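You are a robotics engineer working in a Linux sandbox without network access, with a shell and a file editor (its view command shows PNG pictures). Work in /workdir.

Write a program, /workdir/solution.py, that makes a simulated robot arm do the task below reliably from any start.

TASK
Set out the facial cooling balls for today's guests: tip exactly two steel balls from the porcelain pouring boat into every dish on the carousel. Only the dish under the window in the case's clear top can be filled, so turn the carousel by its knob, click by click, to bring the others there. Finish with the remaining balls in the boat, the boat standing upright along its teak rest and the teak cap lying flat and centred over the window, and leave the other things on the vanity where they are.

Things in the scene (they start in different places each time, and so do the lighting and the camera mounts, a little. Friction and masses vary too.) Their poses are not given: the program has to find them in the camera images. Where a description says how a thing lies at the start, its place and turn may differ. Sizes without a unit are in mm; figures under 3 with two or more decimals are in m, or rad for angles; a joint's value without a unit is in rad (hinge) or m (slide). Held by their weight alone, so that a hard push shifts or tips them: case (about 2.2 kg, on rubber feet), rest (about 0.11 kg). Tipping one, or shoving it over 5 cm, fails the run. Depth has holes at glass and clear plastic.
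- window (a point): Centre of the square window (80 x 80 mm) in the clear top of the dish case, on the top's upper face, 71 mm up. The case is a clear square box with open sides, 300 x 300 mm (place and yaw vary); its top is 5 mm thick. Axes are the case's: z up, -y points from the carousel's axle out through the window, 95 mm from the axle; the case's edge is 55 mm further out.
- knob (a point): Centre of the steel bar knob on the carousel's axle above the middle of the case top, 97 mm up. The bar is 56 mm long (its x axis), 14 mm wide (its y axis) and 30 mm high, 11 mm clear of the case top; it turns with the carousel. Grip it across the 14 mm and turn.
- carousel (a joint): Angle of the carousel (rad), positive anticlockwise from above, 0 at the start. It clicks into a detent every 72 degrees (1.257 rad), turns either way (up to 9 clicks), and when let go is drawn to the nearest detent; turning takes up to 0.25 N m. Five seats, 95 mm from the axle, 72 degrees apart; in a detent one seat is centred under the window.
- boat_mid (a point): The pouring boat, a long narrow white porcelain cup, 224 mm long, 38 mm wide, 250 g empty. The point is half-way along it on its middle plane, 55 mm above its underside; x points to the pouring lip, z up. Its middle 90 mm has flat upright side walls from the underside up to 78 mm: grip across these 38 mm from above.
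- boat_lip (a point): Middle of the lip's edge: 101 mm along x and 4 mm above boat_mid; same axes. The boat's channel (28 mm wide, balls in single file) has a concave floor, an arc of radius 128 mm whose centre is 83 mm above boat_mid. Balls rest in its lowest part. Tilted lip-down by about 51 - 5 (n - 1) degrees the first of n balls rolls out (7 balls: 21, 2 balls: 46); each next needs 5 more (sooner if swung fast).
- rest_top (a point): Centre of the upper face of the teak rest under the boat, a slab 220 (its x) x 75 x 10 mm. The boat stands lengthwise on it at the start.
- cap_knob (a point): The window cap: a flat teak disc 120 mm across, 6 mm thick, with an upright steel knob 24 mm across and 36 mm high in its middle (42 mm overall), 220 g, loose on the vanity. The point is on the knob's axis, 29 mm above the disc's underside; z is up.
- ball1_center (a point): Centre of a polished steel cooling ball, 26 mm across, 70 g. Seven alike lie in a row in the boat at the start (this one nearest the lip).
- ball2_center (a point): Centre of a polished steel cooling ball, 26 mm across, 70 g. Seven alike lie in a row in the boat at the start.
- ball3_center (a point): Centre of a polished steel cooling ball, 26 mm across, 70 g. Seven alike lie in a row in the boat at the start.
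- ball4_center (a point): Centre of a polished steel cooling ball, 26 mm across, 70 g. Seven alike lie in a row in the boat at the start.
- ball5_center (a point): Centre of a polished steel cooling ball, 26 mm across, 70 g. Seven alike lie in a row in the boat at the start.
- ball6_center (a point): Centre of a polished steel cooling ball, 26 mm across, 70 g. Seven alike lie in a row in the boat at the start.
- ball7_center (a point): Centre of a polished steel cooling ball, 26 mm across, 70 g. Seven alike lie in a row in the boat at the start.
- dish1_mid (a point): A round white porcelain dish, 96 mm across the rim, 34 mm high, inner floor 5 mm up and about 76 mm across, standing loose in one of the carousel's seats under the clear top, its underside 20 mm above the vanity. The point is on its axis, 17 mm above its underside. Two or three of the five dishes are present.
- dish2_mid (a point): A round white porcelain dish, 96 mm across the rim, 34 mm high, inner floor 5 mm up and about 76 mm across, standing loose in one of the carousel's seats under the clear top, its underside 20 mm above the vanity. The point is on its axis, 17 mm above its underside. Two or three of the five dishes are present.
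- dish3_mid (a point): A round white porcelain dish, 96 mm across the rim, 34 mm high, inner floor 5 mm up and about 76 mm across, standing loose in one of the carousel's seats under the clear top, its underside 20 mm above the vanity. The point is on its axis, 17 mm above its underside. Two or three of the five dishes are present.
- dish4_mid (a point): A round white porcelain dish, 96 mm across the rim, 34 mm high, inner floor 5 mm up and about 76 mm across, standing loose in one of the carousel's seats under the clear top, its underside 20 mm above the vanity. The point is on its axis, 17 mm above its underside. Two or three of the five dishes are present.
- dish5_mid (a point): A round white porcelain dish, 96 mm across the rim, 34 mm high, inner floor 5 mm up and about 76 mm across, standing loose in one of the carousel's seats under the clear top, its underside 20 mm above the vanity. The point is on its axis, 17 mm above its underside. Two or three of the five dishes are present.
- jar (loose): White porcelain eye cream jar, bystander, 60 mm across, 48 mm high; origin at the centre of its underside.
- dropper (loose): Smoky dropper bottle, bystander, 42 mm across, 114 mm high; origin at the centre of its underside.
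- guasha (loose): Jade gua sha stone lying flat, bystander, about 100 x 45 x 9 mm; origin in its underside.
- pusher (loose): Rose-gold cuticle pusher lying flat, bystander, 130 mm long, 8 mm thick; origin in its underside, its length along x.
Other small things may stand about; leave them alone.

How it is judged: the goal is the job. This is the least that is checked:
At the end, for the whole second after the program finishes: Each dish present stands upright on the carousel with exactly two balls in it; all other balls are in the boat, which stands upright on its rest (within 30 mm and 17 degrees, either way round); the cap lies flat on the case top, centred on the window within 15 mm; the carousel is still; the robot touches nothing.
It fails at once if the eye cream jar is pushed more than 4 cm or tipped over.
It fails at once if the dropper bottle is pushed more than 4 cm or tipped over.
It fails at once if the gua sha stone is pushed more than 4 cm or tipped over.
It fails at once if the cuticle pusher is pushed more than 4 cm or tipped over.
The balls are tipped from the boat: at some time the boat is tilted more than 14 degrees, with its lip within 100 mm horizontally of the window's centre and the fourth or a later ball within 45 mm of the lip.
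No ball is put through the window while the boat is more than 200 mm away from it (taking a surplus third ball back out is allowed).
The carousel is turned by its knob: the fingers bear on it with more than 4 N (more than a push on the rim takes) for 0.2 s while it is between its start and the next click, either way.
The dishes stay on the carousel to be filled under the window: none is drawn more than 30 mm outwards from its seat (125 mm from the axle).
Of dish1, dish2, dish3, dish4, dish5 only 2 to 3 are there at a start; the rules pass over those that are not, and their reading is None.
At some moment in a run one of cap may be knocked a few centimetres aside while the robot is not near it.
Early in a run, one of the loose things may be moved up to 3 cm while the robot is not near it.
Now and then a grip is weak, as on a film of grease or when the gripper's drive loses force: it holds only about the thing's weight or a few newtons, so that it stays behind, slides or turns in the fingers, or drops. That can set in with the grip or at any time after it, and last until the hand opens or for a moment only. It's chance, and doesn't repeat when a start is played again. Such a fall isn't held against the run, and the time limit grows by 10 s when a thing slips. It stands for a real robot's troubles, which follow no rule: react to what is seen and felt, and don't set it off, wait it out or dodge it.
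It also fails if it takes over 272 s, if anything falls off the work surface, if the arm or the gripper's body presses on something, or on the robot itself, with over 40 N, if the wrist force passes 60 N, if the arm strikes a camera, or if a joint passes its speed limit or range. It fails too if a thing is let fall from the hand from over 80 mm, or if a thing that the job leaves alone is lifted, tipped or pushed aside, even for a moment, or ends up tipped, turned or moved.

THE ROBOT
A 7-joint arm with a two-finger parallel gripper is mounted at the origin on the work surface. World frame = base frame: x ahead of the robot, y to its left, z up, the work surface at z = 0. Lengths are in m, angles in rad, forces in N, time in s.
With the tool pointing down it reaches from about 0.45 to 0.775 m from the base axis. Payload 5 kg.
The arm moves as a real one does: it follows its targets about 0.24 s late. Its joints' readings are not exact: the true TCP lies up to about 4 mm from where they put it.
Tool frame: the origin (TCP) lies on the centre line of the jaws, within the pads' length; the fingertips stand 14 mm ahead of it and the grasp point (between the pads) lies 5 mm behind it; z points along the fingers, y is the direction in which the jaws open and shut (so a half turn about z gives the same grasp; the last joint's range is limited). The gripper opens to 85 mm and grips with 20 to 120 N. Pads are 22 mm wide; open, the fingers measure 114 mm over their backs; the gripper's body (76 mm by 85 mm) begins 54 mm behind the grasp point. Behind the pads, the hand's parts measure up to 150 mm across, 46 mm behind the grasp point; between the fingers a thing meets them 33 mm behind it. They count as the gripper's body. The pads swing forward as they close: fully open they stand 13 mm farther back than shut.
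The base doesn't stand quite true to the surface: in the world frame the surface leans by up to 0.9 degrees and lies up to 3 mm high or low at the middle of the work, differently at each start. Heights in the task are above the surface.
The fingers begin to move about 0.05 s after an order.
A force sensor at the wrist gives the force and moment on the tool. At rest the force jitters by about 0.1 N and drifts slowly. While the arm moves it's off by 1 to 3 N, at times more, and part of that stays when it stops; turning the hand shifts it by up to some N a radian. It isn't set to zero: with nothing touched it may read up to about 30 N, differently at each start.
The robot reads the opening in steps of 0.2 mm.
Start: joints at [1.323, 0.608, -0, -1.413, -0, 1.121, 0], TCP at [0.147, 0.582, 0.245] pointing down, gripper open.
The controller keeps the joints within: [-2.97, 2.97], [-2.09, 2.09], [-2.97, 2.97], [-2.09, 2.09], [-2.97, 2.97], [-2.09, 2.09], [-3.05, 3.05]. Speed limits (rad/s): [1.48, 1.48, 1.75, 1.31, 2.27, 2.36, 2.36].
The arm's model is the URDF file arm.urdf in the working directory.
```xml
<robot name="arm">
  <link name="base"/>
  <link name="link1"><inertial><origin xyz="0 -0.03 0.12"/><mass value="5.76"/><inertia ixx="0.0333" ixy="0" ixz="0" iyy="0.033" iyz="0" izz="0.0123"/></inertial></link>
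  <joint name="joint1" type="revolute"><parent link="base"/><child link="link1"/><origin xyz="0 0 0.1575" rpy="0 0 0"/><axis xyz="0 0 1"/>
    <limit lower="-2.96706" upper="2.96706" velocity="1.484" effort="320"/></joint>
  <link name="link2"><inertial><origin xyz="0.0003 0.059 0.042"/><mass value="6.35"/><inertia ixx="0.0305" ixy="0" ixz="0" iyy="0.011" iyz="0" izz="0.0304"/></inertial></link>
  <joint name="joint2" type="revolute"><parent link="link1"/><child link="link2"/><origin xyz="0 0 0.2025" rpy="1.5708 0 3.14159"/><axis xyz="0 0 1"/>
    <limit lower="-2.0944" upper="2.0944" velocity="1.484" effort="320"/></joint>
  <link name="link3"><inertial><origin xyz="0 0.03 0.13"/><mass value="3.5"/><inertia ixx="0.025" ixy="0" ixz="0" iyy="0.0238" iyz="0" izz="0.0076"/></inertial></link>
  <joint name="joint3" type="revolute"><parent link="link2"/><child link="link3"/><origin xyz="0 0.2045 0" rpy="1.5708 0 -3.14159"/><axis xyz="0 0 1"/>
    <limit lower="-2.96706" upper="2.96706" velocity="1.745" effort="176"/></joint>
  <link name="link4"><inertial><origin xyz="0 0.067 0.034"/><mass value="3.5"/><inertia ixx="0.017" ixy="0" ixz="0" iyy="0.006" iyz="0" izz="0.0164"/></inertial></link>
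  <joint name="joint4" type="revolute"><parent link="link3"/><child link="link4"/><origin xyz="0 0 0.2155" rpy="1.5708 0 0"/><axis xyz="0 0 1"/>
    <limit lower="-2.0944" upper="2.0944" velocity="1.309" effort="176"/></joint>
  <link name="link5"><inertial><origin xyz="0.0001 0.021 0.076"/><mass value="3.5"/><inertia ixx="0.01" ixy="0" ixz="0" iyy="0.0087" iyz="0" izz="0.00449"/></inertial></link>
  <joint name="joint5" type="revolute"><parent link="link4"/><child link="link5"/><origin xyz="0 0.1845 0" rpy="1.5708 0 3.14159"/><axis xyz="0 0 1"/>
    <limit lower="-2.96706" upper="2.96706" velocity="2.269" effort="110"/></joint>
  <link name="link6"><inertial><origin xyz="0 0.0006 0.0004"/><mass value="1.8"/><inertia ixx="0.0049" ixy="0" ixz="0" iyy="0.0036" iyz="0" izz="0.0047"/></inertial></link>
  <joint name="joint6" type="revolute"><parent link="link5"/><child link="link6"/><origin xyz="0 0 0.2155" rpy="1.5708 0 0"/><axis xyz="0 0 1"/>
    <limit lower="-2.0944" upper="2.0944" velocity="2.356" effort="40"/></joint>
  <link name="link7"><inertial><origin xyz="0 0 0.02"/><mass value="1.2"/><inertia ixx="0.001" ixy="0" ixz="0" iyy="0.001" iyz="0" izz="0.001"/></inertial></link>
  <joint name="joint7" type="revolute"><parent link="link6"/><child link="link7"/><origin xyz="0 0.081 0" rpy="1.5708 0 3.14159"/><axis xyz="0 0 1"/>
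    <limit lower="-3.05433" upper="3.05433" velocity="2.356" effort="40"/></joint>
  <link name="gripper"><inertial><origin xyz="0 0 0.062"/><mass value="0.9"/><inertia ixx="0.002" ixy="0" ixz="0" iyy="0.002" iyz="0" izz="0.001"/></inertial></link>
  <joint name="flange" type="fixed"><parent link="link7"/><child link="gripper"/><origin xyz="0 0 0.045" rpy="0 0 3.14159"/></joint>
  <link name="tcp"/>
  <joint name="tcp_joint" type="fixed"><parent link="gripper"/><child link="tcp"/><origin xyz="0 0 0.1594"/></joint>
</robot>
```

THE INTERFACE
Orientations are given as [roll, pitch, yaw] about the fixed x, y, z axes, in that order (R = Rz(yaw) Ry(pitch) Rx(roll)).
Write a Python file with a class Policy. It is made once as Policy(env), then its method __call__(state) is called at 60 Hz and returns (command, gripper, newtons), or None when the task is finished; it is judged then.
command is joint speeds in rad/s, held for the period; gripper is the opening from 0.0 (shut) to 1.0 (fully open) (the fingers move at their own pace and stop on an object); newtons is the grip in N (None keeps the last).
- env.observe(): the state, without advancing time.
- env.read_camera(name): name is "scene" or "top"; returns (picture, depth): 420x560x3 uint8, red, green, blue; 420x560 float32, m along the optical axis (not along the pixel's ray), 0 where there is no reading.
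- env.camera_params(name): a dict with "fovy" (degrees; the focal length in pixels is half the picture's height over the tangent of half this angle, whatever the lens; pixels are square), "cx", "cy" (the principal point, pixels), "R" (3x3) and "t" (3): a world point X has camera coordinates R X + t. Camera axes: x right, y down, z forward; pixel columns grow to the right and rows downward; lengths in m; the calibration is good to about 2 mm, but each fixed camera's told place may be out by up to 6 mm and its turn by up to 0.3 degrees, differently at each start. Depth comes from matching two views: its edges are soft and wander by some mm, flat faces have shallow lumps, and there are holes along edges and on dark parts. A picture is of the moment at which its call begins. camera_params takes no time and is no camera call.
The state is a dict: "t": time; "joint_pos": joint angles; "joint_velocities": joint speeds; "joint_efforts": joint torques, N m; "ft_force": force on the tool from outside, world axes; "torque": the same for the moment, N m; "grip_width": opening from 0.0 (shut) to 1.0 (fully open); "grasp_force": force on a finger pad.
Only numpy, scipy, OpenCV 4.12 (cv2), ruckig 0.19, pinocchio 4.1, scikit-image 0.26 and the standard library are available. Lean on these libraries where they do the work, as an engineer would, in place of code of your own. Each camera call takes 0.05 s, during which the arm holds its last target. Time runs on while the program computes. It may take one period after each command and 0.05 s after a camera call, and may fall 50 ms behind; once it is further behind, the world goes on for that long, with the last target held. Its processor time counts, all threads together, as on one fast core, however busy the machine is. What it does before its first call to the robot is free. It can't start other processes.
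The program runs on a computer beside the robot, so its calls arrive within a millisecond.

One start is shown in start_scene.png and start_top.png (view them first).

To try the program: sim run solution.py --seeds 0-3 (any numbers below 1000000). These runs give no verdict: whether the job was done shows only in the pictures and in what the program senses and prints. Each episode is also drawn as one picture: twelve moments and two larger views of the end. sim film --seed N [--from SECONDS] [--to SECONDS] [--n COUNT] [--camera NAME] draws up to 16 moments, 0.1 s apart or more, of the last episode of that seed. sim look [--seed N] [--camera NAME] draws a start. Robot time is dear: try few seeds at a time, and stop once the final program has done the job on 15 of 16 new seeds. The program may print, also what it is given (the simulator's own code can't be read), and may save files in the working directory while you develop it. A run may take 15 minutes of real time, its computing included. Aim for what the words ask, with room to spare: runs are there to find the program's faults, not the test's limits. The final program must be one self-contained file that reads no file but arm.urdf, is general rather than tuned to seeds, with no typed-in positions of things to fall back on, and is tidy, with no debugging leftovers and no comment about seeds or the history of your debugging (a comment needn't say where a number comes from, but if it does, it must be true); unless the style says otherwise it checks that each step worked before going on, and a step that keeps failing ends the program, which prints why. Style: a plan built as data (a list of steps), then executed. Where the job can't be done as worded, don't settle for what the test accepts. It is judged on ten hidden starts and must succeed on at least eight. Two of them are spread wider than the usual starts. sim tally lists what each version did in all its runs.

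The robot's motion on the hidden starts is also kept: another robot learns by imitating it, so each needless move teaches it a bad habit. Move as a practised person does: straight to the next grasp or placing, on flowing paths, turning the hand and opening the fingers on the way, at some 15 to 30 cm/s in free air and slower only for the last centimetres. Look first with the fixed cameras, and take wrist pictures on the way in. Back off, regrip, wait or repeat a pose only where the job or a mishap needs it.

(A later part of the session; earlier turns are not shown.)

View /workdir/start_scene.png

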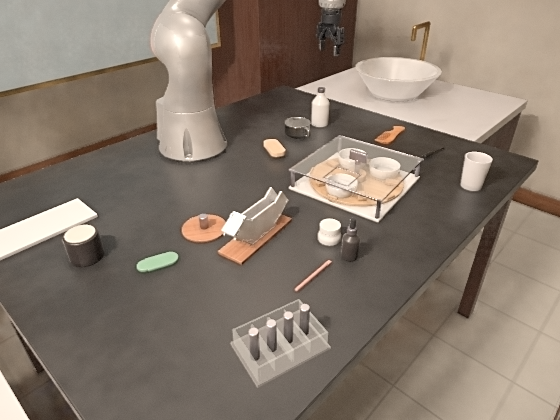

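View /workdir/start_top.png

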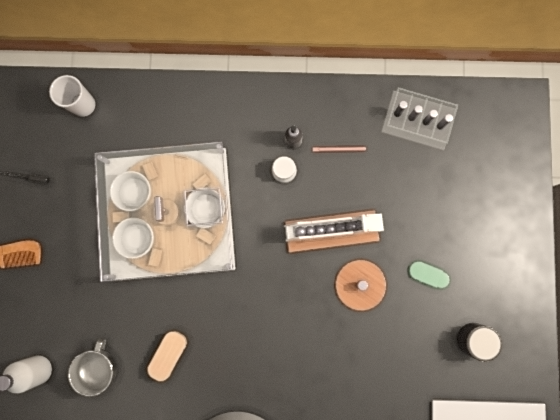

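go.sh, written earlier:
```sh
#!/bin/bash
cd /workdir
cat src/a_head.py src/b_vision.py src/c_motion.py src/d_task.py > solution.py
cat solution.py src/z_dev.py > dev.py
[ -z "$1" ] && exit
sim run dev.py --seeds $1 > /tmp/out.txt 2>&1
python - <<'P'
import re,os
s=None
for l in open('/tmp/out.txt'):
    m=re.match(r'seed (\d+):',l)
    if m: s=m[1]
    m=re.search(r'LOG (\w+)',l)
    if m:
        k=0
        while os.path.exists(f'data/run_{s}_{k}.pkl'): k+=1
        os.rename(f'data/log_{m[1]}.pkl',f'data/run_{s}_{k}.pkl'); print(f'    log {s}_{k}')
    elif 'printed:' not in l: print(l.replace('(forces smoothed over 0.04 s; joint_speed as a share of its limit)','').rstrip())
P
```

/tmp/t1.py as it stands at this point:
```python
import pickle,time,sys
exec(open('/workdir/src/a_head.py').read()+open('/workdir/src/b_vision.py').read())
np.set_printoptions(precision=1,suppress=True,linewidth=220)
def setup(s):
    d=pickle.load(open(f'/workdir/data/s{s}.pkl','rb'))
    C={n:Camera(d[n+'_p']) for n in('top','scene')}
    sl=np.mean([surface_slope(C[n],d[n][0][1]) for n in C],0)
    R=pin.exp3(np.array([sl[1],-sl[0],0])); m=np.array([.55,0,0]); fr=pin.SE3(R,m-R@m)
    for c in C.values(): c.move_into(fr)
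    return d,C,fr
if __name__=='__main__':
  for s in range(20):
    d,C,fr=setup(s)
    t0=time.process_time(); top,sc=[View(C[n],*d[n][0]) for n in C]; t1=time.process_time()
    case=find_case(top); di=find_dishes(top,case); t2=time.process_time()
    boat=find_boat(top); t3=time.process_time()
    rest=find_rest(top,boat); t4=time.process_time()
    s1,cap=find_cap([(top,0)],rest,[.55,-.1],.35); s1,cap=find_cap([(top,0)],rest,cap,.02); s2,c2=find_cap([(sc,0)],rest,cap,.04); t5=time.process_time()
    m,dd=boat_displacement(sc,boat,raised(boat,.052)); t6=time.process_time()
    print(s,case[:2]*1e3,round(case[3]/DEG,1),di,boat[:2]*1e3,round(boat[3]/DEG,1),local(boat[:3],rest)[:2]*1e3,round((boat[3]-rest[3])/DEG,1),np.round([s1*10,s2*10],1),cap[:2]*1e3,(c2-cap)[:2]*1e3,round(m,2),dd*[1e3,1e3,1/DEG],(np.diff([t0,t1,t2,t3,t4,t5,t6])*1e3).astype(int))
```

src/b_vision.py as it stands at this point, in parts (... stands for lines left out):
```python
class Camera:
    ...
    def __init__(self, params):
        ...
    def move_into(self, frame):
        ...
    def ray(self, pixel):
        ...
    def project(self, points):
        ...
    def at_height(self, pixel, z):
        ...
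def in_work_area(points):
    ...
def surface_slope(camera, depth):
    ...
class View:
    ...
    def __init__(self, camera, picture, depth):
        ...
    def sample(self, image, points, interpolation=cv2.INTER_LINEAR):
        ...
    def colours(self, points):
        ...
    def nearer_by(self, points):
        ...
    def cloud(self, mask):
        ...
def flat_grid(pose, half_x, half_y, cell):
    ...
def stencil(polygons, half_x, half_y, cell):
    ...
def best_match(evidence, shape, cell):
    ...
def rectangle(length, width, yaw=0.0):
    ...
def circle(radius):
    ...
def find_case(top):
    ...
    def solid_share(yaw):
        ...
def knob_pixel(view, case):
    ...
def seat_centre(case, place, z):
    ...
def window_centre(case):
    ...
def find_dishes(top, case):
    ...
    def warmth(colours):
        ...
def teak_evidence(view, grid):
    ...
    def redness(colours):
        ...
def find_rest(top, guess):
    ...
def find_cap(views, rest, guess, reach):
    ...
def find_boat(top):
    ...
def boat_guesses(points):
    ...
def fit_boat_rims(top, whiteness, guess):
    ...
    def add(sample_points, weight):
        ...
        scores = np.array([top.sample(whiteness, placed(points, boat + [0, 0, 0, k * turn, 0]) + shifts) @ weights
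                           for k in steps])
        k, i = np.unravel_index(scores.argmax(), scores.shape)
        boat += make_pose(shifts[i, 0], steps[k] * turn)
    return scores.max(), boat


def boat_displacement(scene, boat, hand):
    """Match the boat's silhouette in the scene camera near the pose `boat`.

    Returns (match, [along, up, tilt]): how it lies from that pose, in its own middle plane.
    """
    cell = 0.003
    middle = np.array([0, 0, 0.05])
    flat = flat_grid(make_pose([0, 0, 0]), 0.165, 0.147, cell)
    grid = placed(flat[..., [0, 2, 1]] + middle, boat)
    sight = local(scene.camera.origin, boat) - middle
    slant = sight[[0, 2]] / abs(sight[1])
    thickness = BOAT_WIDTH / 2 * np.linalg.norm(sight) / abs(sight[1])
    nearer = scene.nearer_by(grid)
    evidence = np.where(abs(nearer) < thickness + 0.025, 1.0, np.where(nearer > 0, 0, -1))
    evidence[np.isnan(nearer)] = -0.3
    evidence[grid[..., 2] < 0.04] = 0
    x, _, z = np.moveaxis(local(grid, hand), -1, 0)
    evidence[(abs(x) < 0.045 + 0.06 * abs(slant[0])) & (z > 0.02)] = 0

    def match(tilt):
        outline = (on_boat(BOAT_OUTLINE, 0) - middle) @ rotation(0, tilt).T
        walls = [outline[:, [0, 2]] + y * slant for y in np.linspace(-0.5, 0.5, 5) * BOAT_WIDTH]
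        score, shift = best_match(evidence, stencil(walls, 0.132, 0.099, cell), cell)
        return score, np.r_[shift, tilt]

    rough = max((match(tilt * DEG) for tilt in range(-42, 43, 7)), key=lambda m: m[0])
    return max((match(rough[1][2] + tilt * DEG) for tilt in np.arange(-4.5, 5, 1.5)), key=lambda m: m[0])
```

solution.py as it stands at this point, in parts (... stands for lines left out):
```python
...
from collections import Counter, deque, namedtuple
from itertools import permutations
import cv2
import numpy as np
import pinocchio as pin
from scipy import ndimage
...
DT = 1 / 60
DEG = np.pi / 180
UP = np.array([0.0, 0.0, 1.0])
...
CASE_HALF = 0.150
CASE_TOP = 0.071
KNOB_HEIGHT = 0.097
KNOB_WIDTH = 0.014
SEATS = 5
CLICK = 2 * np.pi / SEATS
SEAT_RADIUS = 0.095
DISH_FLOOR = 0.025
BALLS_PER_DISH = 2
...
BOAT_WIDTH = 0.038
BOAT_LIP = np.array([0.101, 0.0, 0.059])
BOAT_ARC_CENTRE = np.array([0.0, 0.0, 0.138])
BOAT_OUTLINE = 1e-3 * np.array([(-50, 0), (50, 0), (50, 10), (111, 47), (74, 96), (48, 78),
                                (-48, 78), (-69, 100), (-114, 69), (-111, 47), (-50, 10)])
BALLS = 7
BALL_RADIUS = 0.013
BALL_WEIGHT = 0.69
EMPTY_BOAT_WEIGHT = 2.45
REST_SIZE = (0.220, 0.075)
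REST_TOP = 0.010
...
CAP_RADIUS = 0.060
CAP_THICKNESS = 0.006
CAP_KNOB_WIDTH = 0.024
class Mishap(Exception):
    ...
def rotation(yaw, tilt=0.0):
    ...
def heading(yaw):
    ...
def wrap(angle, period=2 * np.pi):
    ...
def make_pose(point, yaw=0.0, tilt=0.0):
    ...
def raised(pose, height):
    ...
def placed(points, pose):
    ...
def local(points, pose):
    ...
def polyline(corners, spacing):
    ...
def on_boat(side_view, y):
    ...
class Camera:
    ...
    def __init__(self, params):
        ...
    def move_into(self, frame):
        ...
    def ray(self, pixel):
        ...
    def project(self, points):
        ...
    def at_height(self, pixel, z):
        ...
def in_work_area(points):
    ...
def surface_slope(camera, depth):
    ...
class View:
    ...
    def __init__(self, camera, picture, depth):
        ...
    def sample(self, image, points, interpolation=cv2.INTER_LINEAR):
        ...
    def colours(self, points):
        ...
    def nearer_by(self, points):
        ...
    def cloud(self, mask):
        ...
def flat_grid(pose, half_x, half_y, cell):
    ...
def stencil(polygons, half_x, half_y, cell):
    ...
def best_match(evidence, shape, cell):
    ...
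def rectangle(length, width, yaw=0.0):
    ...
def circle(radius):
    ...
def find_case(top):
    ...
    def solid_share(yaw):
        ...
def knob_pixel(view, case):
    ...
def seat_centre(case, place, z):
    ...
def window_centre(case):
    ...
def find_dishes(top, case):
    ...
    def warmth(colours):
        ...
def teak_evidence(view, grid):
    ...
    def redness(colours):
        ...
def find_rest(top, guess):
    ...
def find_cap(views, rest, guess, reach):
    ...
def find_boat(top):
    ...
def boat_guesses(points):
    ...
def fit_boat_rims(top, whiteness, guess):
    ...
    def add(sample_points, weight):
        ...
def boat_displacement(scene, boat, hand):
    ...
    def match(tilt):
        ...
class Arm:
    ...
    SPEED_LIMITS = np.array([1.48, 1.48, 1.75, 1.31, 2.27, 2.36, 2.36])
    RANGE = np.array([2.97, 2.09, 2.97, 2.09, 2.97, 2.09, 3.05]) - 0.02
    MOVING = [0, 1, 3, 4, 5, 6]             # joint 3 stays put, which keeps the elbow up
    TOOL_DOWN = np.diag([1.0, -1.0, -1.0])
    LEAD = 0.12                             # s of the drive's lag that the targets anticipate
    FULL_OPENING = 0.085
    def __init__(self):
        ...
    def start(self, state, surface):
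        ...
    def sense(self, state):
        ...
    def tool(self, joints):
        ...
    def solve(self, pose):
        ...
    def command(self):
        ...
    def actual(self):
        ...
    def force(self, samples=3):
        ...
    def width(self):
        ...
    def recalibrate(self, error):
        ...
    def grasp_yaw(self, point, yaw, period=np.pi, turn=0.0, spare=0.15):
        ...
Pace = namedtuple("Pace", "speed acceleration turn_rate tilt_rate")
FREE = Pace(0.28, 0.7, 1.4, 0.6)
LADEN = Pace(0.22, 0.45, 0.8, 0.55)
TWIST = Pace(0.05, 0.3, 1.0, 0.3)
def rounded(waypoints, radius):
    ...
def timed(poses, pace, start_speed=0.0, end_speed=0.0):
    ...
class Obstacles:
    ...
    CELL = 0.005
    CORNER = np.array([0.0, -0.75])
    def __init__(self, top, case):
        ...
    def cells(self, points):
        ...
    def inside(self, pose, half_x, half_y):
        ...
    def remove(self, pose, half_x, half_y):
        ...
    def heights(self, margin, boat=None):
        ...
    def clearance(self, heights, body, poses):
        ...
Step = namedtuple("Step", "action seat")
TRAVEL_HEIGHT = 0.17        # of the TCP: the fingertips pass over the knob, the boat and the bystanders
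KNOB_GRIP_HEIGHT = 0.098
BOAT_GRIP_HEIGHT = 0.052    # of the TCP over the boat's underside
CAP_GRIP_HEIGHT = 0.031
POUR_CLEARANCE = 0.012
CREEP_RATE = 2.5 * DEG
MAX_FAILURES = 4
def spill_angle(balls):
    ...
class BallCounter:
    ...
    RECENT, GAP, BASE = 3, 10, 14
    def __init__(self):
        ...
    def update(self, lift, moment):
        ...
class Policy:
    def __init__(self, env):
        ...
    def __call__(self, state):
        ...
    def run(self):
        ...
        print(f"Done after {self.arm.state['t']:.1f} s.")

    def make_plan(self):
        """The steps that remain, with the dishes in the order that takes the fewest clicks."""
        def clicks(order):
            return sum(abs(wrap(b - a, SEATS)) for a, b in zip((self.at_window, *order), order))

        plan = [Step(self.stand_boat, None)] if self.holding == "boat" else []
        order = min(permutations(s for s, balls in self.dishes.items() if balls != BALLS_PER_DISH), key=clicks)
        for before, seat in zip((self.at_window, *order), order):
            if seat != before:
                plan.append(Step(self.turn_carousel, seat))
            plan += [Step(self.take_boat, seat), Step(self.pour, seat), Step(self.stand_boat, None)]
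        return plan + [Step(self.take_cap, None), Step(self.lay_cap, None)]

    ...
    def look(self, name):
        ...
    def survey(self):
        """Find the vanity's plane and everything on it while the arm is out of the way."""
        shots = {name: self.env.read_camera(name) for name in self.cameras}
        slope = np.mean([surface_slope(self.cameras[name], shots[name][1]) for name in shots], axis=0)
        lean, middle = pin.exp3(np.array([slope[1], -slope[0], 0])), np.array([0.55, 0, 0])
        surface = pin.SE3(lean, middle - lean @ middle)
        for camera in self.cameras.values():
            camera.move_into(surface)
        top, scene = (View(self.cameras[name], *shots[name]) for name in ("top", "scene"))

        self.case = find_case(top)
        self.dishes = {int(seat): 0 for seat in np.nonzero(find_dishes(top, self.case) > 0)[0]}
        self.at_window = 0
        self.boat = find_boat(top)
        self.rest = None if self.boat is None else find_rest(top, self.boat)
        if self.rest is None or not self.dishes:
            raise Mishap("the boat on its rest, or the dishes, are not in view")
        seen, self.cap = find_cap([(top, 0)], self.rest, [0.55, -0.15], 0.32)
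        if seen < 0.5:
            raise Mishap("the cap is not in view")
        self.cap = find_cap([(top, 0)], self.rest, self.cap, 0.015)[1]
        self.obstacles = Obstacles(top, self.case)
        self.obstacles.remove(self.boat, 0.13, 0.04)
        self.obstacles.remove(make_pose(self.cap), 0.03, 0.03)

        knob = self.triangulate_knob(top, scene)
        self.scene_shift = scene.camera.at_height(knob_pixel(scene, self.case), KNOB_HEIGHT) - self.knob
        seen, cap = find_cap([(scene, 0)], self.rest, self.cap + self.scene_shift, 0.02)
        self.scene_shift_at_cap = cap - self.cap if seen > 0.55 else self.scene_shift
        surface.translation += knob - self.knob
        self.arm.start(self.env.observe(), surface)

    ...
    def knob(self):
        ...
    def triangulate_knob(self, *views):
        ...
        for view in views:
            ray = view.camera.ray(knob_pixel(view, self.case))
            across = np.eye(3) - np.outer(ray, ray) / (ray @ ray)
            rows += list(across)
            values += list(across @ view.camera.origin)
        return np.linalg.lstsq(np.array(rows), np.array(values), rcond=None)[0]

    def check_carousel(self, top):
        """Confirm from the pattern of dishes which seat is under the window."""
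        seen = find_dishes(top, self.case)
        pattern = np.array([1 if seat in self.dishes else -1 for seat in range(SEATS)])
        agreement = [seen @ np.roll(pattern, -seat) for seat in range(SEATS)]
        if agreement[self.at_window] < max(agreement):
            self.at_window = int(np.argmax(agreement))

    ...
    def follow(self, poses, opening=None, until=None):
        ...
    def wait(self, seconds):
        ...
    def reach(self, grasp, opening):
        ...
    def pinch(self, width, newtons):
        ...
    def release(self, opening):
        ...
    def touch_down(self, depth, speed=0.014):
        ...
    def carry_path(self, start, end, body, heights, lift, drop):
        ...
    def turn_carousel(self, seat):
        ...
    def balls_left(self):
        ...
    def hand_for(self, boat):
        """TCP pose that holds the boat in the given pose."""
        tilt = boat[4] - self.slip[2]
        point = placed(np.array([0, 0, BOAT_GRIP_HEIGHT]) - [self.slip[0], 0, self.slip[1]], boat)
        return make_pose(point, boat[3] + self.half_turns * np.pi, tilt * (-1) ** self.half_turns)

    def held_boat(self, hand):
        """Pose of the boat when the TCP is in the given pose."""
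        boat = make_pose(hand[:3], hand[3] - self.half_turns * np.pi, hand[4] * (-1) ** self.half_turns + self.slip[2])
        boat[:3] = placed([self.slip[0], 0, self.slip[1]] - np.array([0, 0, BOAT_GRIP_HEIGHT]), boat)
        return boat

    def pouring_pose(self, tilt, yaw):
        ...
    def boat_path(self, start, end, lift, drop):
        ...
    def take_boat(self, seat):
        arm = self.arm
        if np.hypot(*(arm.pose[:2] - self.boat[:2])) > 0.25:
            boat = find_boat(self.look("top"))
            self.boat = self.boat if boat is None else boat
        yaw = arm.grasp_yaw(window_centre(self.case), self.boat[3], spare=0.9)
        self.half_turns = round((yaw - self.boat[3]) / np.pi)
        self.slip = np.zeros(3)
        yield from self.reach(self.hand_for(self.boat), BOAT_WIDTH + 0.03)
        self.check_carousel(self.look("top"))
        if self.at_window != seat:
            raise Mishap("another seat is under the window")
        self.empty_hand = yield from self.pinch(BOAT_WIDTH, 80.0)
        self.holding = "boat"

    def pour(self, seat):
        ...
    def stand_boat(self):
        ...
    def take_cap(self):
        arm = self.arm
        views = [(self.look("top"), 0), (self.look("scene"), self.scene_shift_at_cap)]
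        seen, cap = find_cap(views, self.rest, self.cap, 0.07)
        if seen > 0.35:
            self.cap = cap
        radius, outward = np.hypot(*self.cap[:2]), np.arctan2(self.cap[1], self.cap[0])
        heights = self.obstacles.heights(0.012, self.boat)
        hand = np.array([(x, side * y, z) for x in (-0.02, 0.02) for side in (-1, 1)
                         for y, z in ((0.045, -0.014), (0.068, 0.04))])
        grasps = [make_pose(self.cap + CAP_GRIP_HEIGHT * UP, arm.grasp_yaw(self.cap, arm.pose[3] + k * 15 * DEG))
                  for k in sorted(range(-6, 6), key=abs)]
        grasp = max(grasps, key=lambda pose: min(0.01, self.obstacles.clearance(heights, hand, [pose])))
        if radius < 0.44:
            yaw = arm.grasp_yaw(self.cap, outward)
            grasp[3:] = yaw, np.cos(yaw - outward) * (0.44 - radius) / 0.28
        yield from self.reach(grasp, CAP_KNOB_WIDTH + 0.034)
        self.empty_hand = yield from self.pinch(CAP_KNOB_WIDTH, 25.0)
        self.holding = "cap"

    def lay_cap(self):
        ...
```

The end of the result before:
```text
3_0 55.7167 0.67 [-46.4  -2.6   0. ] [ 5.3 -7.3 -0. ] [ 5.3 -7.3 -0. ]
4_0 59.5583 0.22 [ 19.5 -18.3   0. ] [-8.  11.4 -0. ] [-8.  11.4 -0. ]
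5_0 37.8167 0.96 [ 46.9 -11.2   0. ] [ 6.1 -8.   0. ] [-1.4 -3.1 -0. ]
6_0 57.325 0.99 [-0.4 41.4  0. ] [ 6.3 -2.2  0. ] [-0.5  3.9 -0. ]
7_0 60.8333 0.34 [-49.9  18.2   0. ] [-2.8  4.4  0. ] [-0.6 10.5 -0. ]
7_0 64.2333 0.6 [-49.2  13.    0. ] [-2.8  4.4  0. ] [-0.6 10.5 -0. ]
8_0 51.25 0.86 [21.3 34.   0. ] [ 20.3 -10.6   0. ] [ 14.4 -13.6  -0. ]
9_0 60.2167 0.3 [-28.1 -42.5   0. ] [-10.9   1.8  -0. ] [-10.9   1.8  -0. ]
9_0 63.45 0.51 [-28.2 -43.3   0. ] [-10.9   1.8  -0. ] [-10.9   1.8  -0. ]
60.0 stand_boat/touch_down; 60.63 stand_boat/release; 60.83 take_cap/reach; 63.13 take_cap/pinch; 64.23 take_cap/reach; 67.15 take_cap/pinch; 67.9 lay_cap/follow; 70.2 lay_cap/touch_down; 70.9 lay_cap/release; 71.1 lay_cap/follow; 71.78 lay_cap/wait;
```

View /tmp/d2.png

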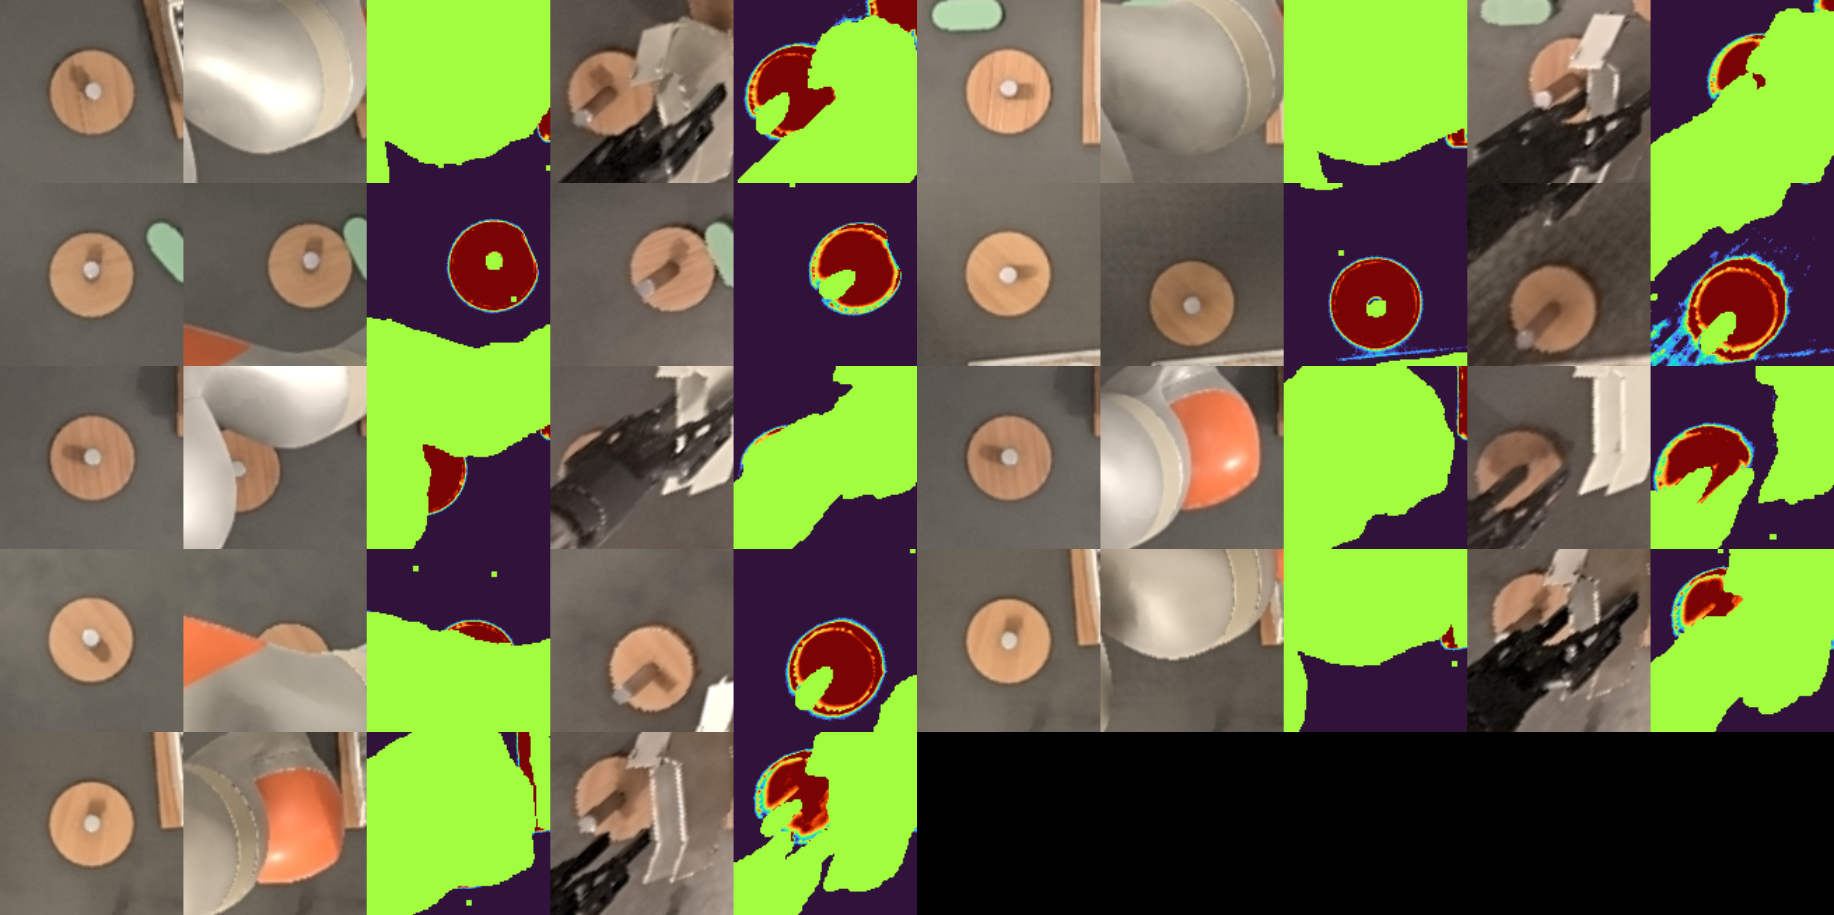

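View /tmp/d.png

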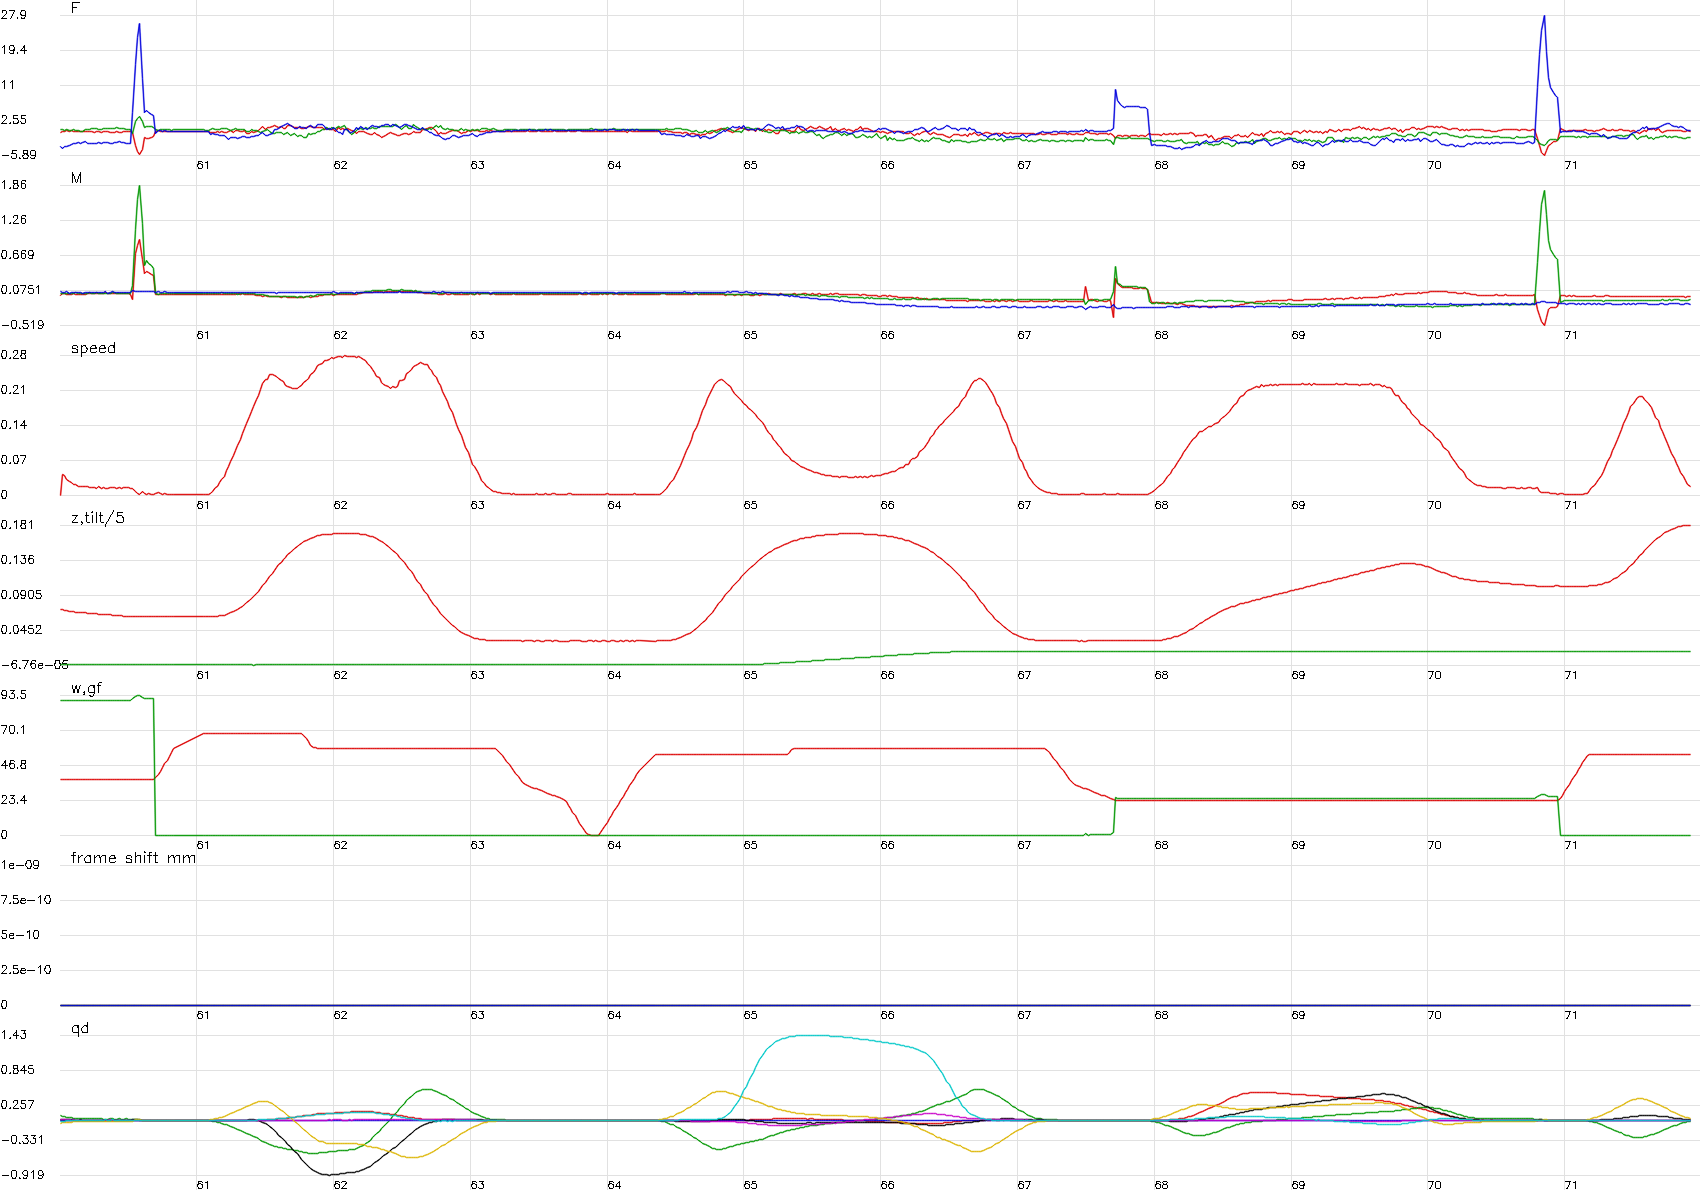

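```bash
cd /workdir; cat > /tmp/t7.py <<'E'
exec(open('/tmp/v.py').read())
tiles=[]
for n in sys.argv[1:]:
    T,V=views(n); c0=V[2][4]['cap']; print(n,end=' ')
    for i,(name,t,st,v,ex) in enumerate(V[2:]):
        s,c=find_cap([(v,0 if name=='top' else ex['scene_shift_at_cap'])],ex['rest'],c0,.07)
        if s>.6: print(f'{t:.0f}{name[0]}:',((c-c0)*1e3)[:2].round().astype(int),end=' ')
    print()
T,V=views('5_0')
for name,t,st,v,ex in V:
    if name=='top': 
        g=flat_grid(make_pose([*V[2][4]['cap'][:2]+[.05,0],.006]),.12,.1,.0007); im=v.sample(v.picture,g,cv2.INTER_CUBIC)[...,::-1].copy(); cv2.putText(im,f'{t:.0f}',(5,20),0,.7,(0,0,255)); tiles.append(im)
sheet(tiles,5)
E
python /tmp/t7.py 3_0 4_0 5_0 6_0 7_0 8_0 9_0
```

View /tmp/d.png

```text
3_0 0t: [0 0] 8s: [3 0] 21t: [0 0] 26s: [3 0] 41t: [-45  -4] 48s: [-38  -3] 56s: [-47  -2] 56s: [-46  -3] 
4_0 0t: [0 0] 8s: [ 27 -19] 22t: [18 -8] 29s: [ 27 -19] 44t: [18 -9] 51s: [ 27 -19] 
5_0 6t: [0 0] 8t: [0 0] 11s: [0 0] 17t: [0 0] 17s: [0 0] 25t: [ 49 -12] 27t: [ 48 -12] 30s: [ 46 -12] 38t: [ 48 -12] 38s: [ 44 -12] 38t: [ 48 -12] 38s: [ 44 -11] 
6_0 0t: [0 0] 5t: [ 0 -1] 8s: [1 1] 16t: [ 0 41] 16s: [ 0 39] 22t: [ 0 43] 25t: [ 0 41] 29s: [ 1 42] 36t: [ 0 41] 36s: [ 0 39] 42t: [ 0 43] 45t: [ 0 41] 49s: [ 1 42] 57t: [ 0 41] 57s: [ 0 39] 57t: [ 0 41] 57s: [ 0 39] 
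7_0 0t: [0 0] 8s: [ 6 -1] 23t: [-54  17] 29s: [-47  17] 45t: [-54  17] 52s: [-47  17] 
8_0 0t: [0 0] 7s: [0 0] 14s: [0 0] 19t: [0 0] 24s: [0 0] 32s: [21 34] 38t: [22 36] 43s: [22 35] 51s: [21 34] 51s: [21 35] 
9_0 6t: [0 0] 12s: [ 5 -8] 27t: [0 0] 33s: [ 5 -8] 46t: [-34 -35] 52s: [-28 -43]
```

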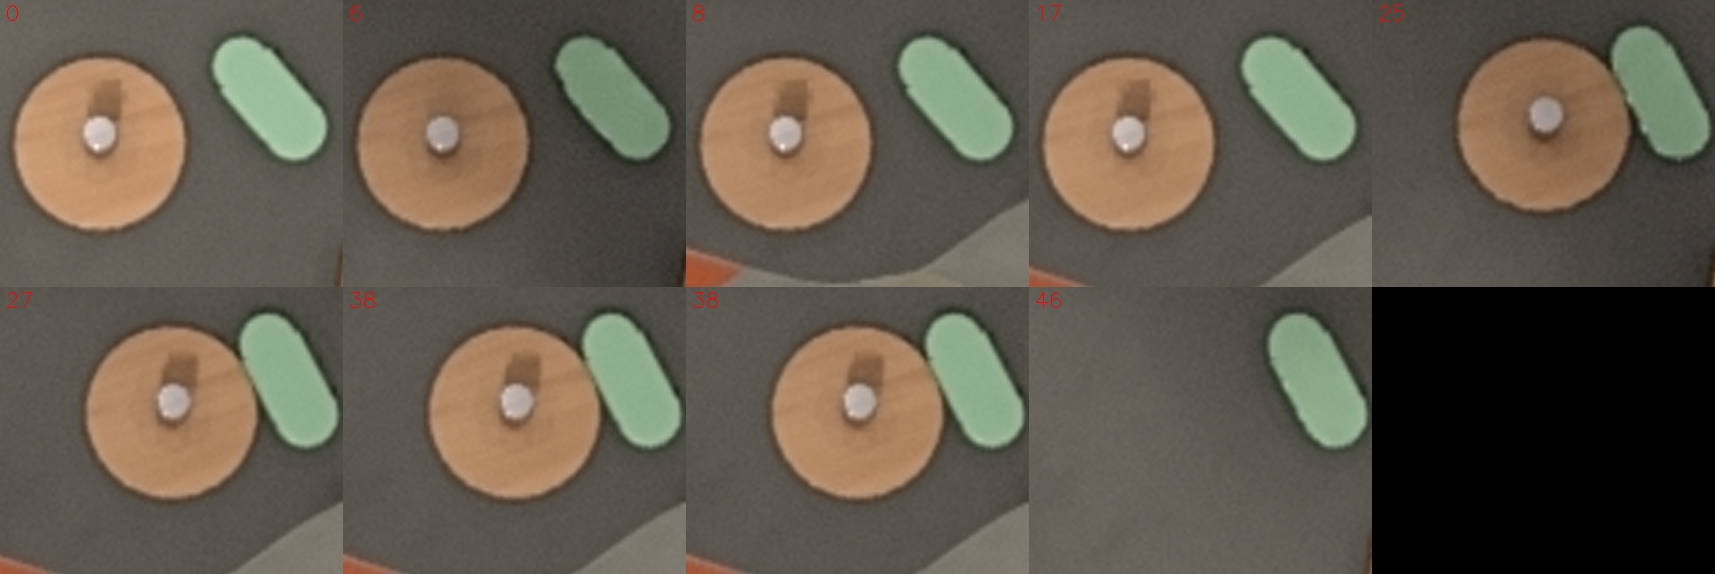

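```bash
cd /workdir; cat > /tmp/t8.py <<'E'
exec(open('/tmp/v.py').read())
tiles=[]
for n in sys.argv[1:]:
    T,V=views(n)
    for name,t,st,v,ex in V:
        if name=='scene' and ('pour' in st):
            h=ex['hand'].copy(); k=int(ex['half_turns']); h=make_pose(h[:3]+ex['scene_shift'],h[3]-k*np.pi,h[4]*(-1)**k)
            b=make_pose(placed(np.array([0,0,-.052]),h),*h[3:]); m,dd=boat_displacement(v,b,h)
            print(n,round(h[4]/DEG),round(h[3]/DEG),round(m,2),dd*[1e3,1e3,1/DEG])
            c=v.camera.project(h[:3]).astype(int); K=3; sl=np.s_[c[1]-35:c[1]+35,c[0]-38:c[0]+38]
            d0=(h[:3]-v.camera.origin)@v.camera.R[2]
            ims=[cv2.resize(x,None,fx=K,fy=K,interpolation=cv2.INTER_CUBIC) for x in (v.picture[sl][...,::-1],col(v.depth[sl]-d0,-.12,.12,v.hole[sl]))]
            for im in ims:
              for y in(-.019,.019): cv2.polylines(im,[(((v.camera.project(placed(on_boat(BOAT_OUTLINE,y),b))-(c-[38,35])+.5)*K-.5)*16).astype(np.int32)],True,(255,0,255),1,cv2.LINE_AA,4)
            tiles.append(np.hstack(ims))
sheet(tiles,4)
E
python /tmp/t8.py 3_0 4_0 5_0 6_0 7_0 8_0 9_0
```

View /tmp/d.png

```text
3_0 14 85 0.66 [ 23.4 -10.3  10. ]
3_0 24 84 0.69 [16.2 -4.5  5.5]
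3_0 34 84 0.73 [23.4 -4.1  1.5]
4_0 14 80 0.69 [ 8.1 -1.3  1.5]
4_0 24 81 0.73 [16.9 -5.6  4. ]
4_0 34 81 0.74 [20.  -4.6  4. ]
5_0 14 88 0.68 [ 21.8 -10.5   7. ]
5_0 24 89 0.7 [21.5 -7.7  8.5]
6_0 14 93 0.74 [ 25.5 -17.6   8.5]
6_0 24 95 0.71 [27.3 -8.2  7. ]
6_0 34 95 0.67 [21.7  0.1 -1.5]
7_0 14 84 0.65 [3.2 2.1 4.5]
7_0 24 84 0.71 [11.4 -2.6  5.5]
7_0 34 84 0.68 [16.7 -1.1  1.5]
8_0 14 91 0.7 [ 25.3 -11.    8.5]
8_0 24 91 0.66 [22.  -4.3  5.5]
8_0 34 91 0.65 [26.8 -0.1 -1.5]
9_0 14 94 0.76 [ 27.2 -17.    8.5]
9_0 24 94 0.7 [21.5 -6.9  7. ]
9_0 34 94 0.66 [17.1 -2.3 -1.5]
```

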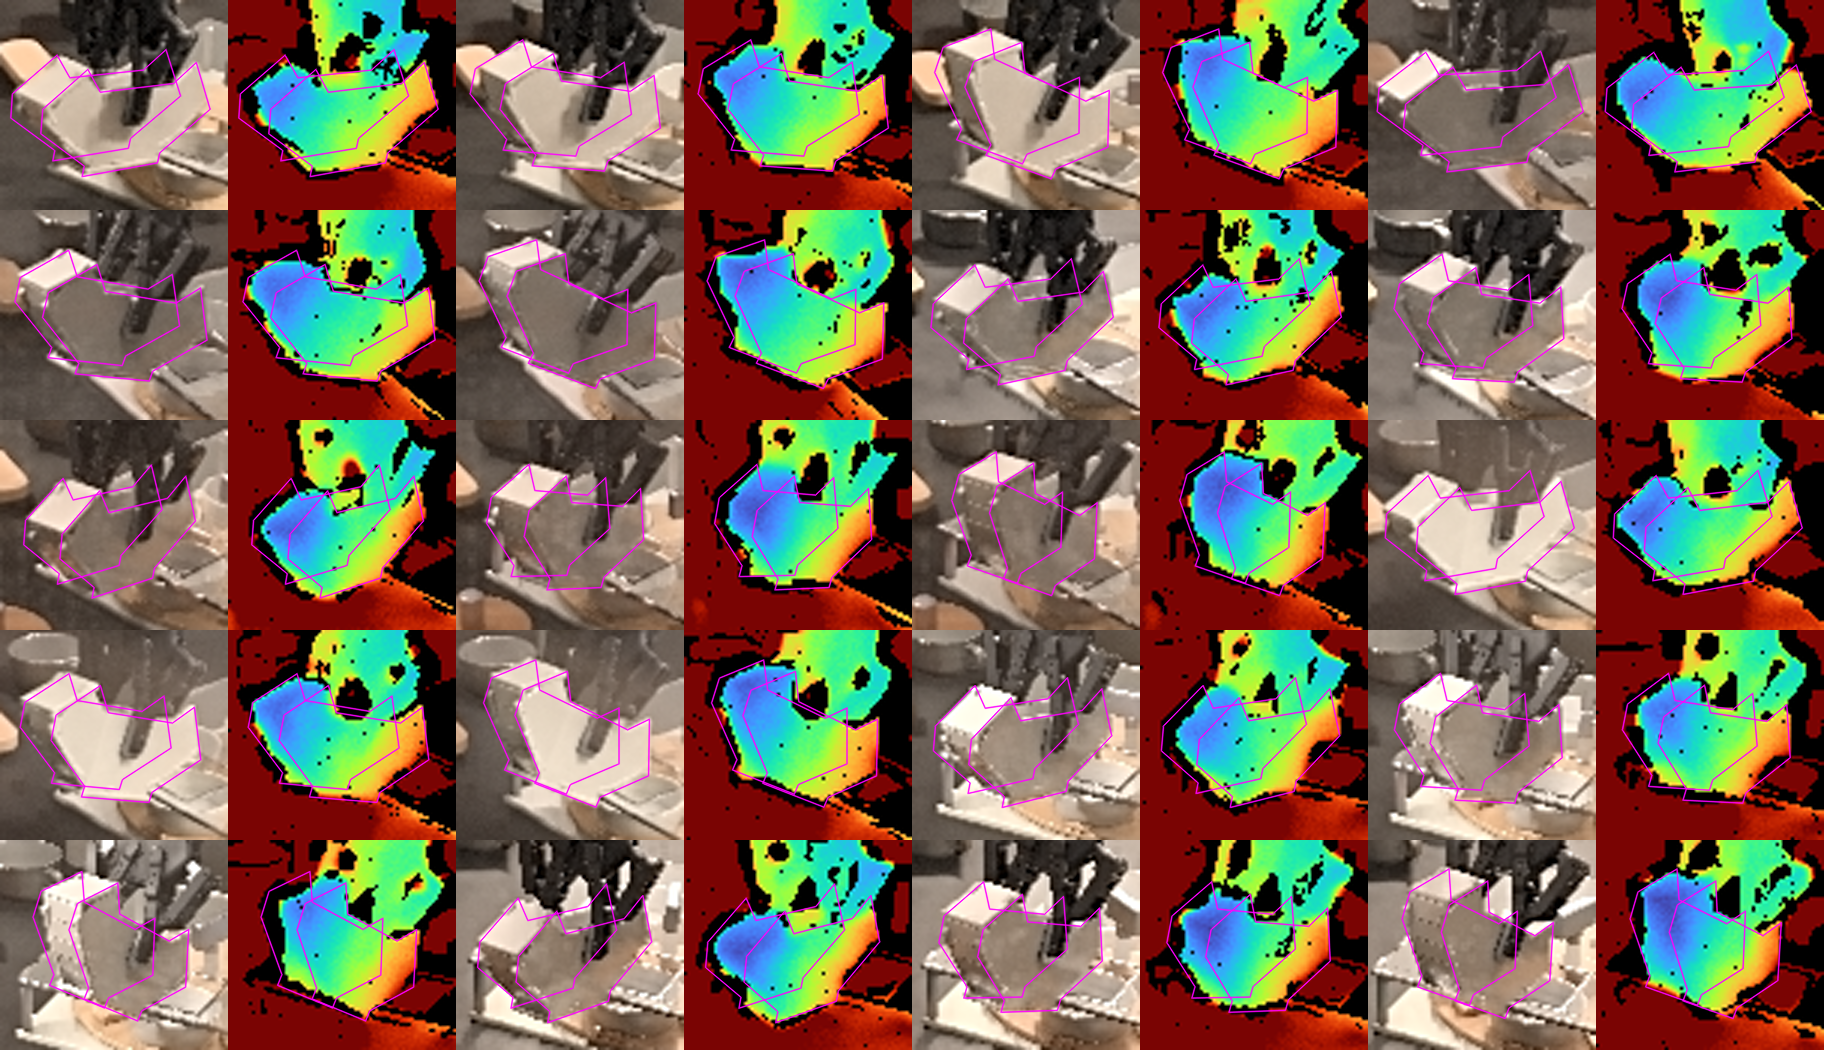

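```bash
cd /workdir/src; python - <<'E'
s=open('b_vision.py').read()
s=s[:s.index("def boat_displacement")]+'''def boat_displacement(scene, boat, grip):
    """Match the boat's edges and depth in the scene camera near the pose `boat`.

    Returns (match, [along, up, tilt]): how far it has slid, and turned about its point `grip`.
    """
    camera = scene.camera
    sight = local(camera.origin, boat)
    near = np.sign(sight[1]) * BOAT_WIDTH / 2
    keel = BOAT_OUTLINE[[4, 3, 2, 1, 0, 10, 9, 8, 7, 6]]
    lines = [on_boat(keel, near), on_boat(BOAT_OUTLINE[[7, 8, 9, 10] if sight[0] < 0 else [4, 3, 2]], -near)]
    lines += [on_boat(BOAT_OUTLINE[[k, k]], [near, -near]) for k in (7, 8)]
    lines = [polyline(line, 0.006) for line in lines]
    starts, ends = np.vstack([line[:-1] for line in lines]), np.vstack([line[1:] for line in lines])
    inset = on_boat(polyline(BOAT_OUTLINE[[4, 3, 1, 0, 9, 8, 7]] * 0.85 + (0, 0.008), 0.012), near)

    grey = cv2.GaussianBlur(cv2.cvtColor(scene.picture, cv2.COLOR_RGB2GRAY).astype(np.float32), (0, 0), 0.6)
    slopes = np.dstack([cv2.Sobel(grey, cv2.CV_32F, 1 - k, k, scale=1 / 8) for k in (0, 1)])
    pivot = placed(grip, boat)

    def scores(tilt, slides):
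        turned = make_pose(pivot, boat[3], boat[4] + tilt)
        moves = on_boat(slides, 0) @ rotation(*boat[3:]).T
        shifts = (camera.project(pivot + moves) - camera.project(pivot)).astype(np.float32)[:, None]
        wall = placed(inset - grip, turned)
        a, b, c = (camera.project(points).astype(np.float32)
                   for points in (placed(starts - grip, turned), placed(ends - grip, turned), wall))
        normal = (b - a)[:, ::-1] * np.float32([1, -1]) / np.linalg.norm(b - a, axis=1, keepdims=True)
        across = np.einsum("spk,pk->sp", cv2.remap(slopes, (a + b) / 2 + shifts, None, cv2.INTER_LINEAR), normal)
        depth = cv2.remap(scene.depth, c + shifts, None, cv2.INTER_NEAREST)
        off = abs(depth - (wall - camera.origin) @ camera.R[2] - (moves @ camera.R[2])[:, None])
        return 0.7 * np.tanh(abs(across) / 14).mean(axis=1) + 0.3 * np.clip(1.5 - off / 0.03, 0, 1).mean(axis=1)

    def search(around, tilts, alongs, ups):
        slides = around[:2] + 1e-3 * np.stack(np.meshgrid(alongs, ups), axis=-1).reshape(-1, 2)
        tilts = around[2] + tilts * DEG
        table = np.array([scores(tilt, slides) for tilt in tilts])
        k, i = np.unravel_index(table.argmax(), table.shape)
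        return table.max(), np.r_[slides[i], tilts[k]]

    _, rough = search(np.zeros(3), np.arange(-45, 46, 3), np.arange(-20, 21, 5), np.arange(-42, 13, 3))
    return search(rough, np.arange(-3, 4), np.arange(-4, 5, 2), np.arange(-3, 4))


def find_balls(top, case):
    """Centres of the balls in the dish under the window: each shows as a glint amid a darker ring."""
    cell = 0.001
    grid = flat_grid(make_pose(seat_centre(case, 0, DISH_FLOOR + 2 * BALL_RADIUS), case[3]), 0.05, 0.05, cell)
    grey = np.log(top.sample(top.picture, grid, cv2.INTER_CUBIC).mean(axis=-1, dtype=np.float32) + 20)
    offsets = np.hypot(*np.mgrid[-10:11, -10:11])
    ring = ((offsets > 7.5) & (offsets < 9.5)).astype(np.float32)
    blurred = cv2.GaussianBlur(grey, (0, 0), 1.5)
    ring_mean = cv2.filter2D(blurred, -1, ring / ring.sum())
    ring_top = cv2.dilate(blurred, ring.astype(np.uint8))
    glint = blurred - (ring_mean + ring_top) / 2
    above_floor = np.nan_to_num(top.nearer_by(grid), nan=0.0) + 2 * BALL_RADIUS
    glint[cv2.blur(above_floor, (7, 7)) < 0.008] = 0
    glint[np.linalg.norm(grid - grid[50, 50], axis=-1) > 0.037] = 0
    peaks = (glint == ndimage.maximum_filter(glint, 25)) & (glint > GLINT)
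    return grid[peaks] - BALL_RADIUS * UP, glint[peaks]

'''
open('b_vision.py','w').write(s)
E
cd ..; ./go.sh; sed -i 's/m,dd=boat_displacement(v,b,h)/G=np.array([0,0,.052]); import time; t0=time.process_time(); m,dd=boat_displacement(v,b,G); t0=time.process_time()-t0; b2=make_pose(h[:3],h[3],h[4]-.3); b2[:3]=placed(-G+[0,0,.02],b2); m2,d2=boat_displacement(v,b2,G); m3,_=boat_displacement(v,b+[0,-.1,.1,0,0],G)/; s/dd\*\[1e3,1e3,1\/DEG\])/dd*[1e3,1e3,1\/DEG],round(m2,2),d2*[1e3,1e3,1\/DEG],round(m3,2),int(t0*1e3))/' /tmp/t8.py
export OMP_NUM_THREADS=1 OPENBLAS_NUM_THREADS=1; python /tmp/t8.py 3_0 4_0 5_0 6_0 7_0 8_0 9_0
cat > /tmp/t9.py <<'E'
exec(open('/tmp/v.py').read()); GLINT=.01
for n in sys.argv[1:]:
    T,V=views(n); print(n,end=' ')
    for name,t,st,v,ex in V:
        if name=='top' and ('stand_boat' in st or 'check_carousel' in st or ('take_boat' in st and np.hypot(*(ex['hand'][:2]-ex['boat'][:2]))<.02)):
            print(np.sort(find_balls(v,ex['case'])[1]*100)[::-1].astype(int),end=' ')
    print()
E
python /tmp/t9.py 3_0 4_0 5_0 6_0 7_0 8_0 9_0
```

```text
3_0 14 85 0.71 [5. 1. 1.] 0.7 [  5. -21.  18.] 0.31 39
3_0 24 84 0.76 [1. 4. 0.] 0.74 [  4. -19.  17.] 0.27 35
3_0 34 84 0.84 [ 2.  3. -1.] 0.82 [  3. -19.  16.] 0.29 37
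4_0 14 80 0.78 [0. 2. 1.] 0.78 [  0. -17.  18.] 0.32 38
4_0 24 81 0.79 [2. 2. 0.] 0.78 [  2. -18.  17.] 0.26 36
4_0 34 81 0.81 [-2.  1.  0.] 0.8 [ -2. -18.  17.] 0.33 37
5_0 14 88 0.83 [0. 4. 1.] 0.82 [  3. -17.  17.] 0.47 38
5_0 24 89 0.76 [0. 4. 0.] 0.75 [  2. -16.  17.] 0.44 37
6_0 14 93 0.73 [ 3.  2. -2.] 0.72 [  3. -20.  17.] 0.4 39
6_0 24 95 0.73 [-2.  2.  0.] 0.73 [  0. -17.  16.] 0.42 39
6_0 34 95 0.75 [3. 2. 0.] 0.74 [  4. -19.  16.] 0.38 36
7_0 14 84 0.78 [-3.  6. -1.] 0.77 [ -3. -12.  16.] 0.37 38
7_0 24 84 0.78 [-5.  3.  0.] 0.78 [ -4. -15.  16.] 0.39 38
7_0 34 84 0.8 [0. 2. 0.] 0.79 [  0. -17.  16.] 0.38 37
8_0 14 91 0.75 [7. 1. 2.] 0.75 [ 12. -20.  14.] 0.44 39
8_0 24 91 0.72 [5. 3. 0.] 0.7 [  6. -17.  16.] 0.42 38
8_0 34 91 0.78 [5. 3. 0.] 0.76 [  3. -17.  16.] 0.43 39
9_0 14 94 0.8 [-2.  2.  0.] 0.8 [ -3. -17.  16.] 0.46 35
9_0 24 94 0.77 [-2.  3.  0.] 0.76 [  0. -16.  16.] 0.41 34
9_0 34 94 0.72 [-8.  3. -1.] 0.72 [ -7. -15.  16.] 0.43 32
3_0 [] [56 53  3] [3 1] [51 47  6] [1] [48 47  5] 
4_0 [] [54 36] [2] [50 41  2  1] [2] [45 45  4  1] 
5_0 [3 3 1] [55 38  6] [3 1] [58 42  5  4  3  3  1] 
6_0 [] [41 40  1] [1] [44 42] [1] [42 40] 
7_0 [5 2 1] [51 45] [5 3 2] [50 44  9  3] [4] [50 49  4] 
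8_0 [1 1] [41 39  1] [] [41 39  8  5] [2] [39 38  6  4  4] 
9_0 [3 1] [41 37  5  1] [1 1] [42 37 10  5  4  3] [3] [39 36  6]
```

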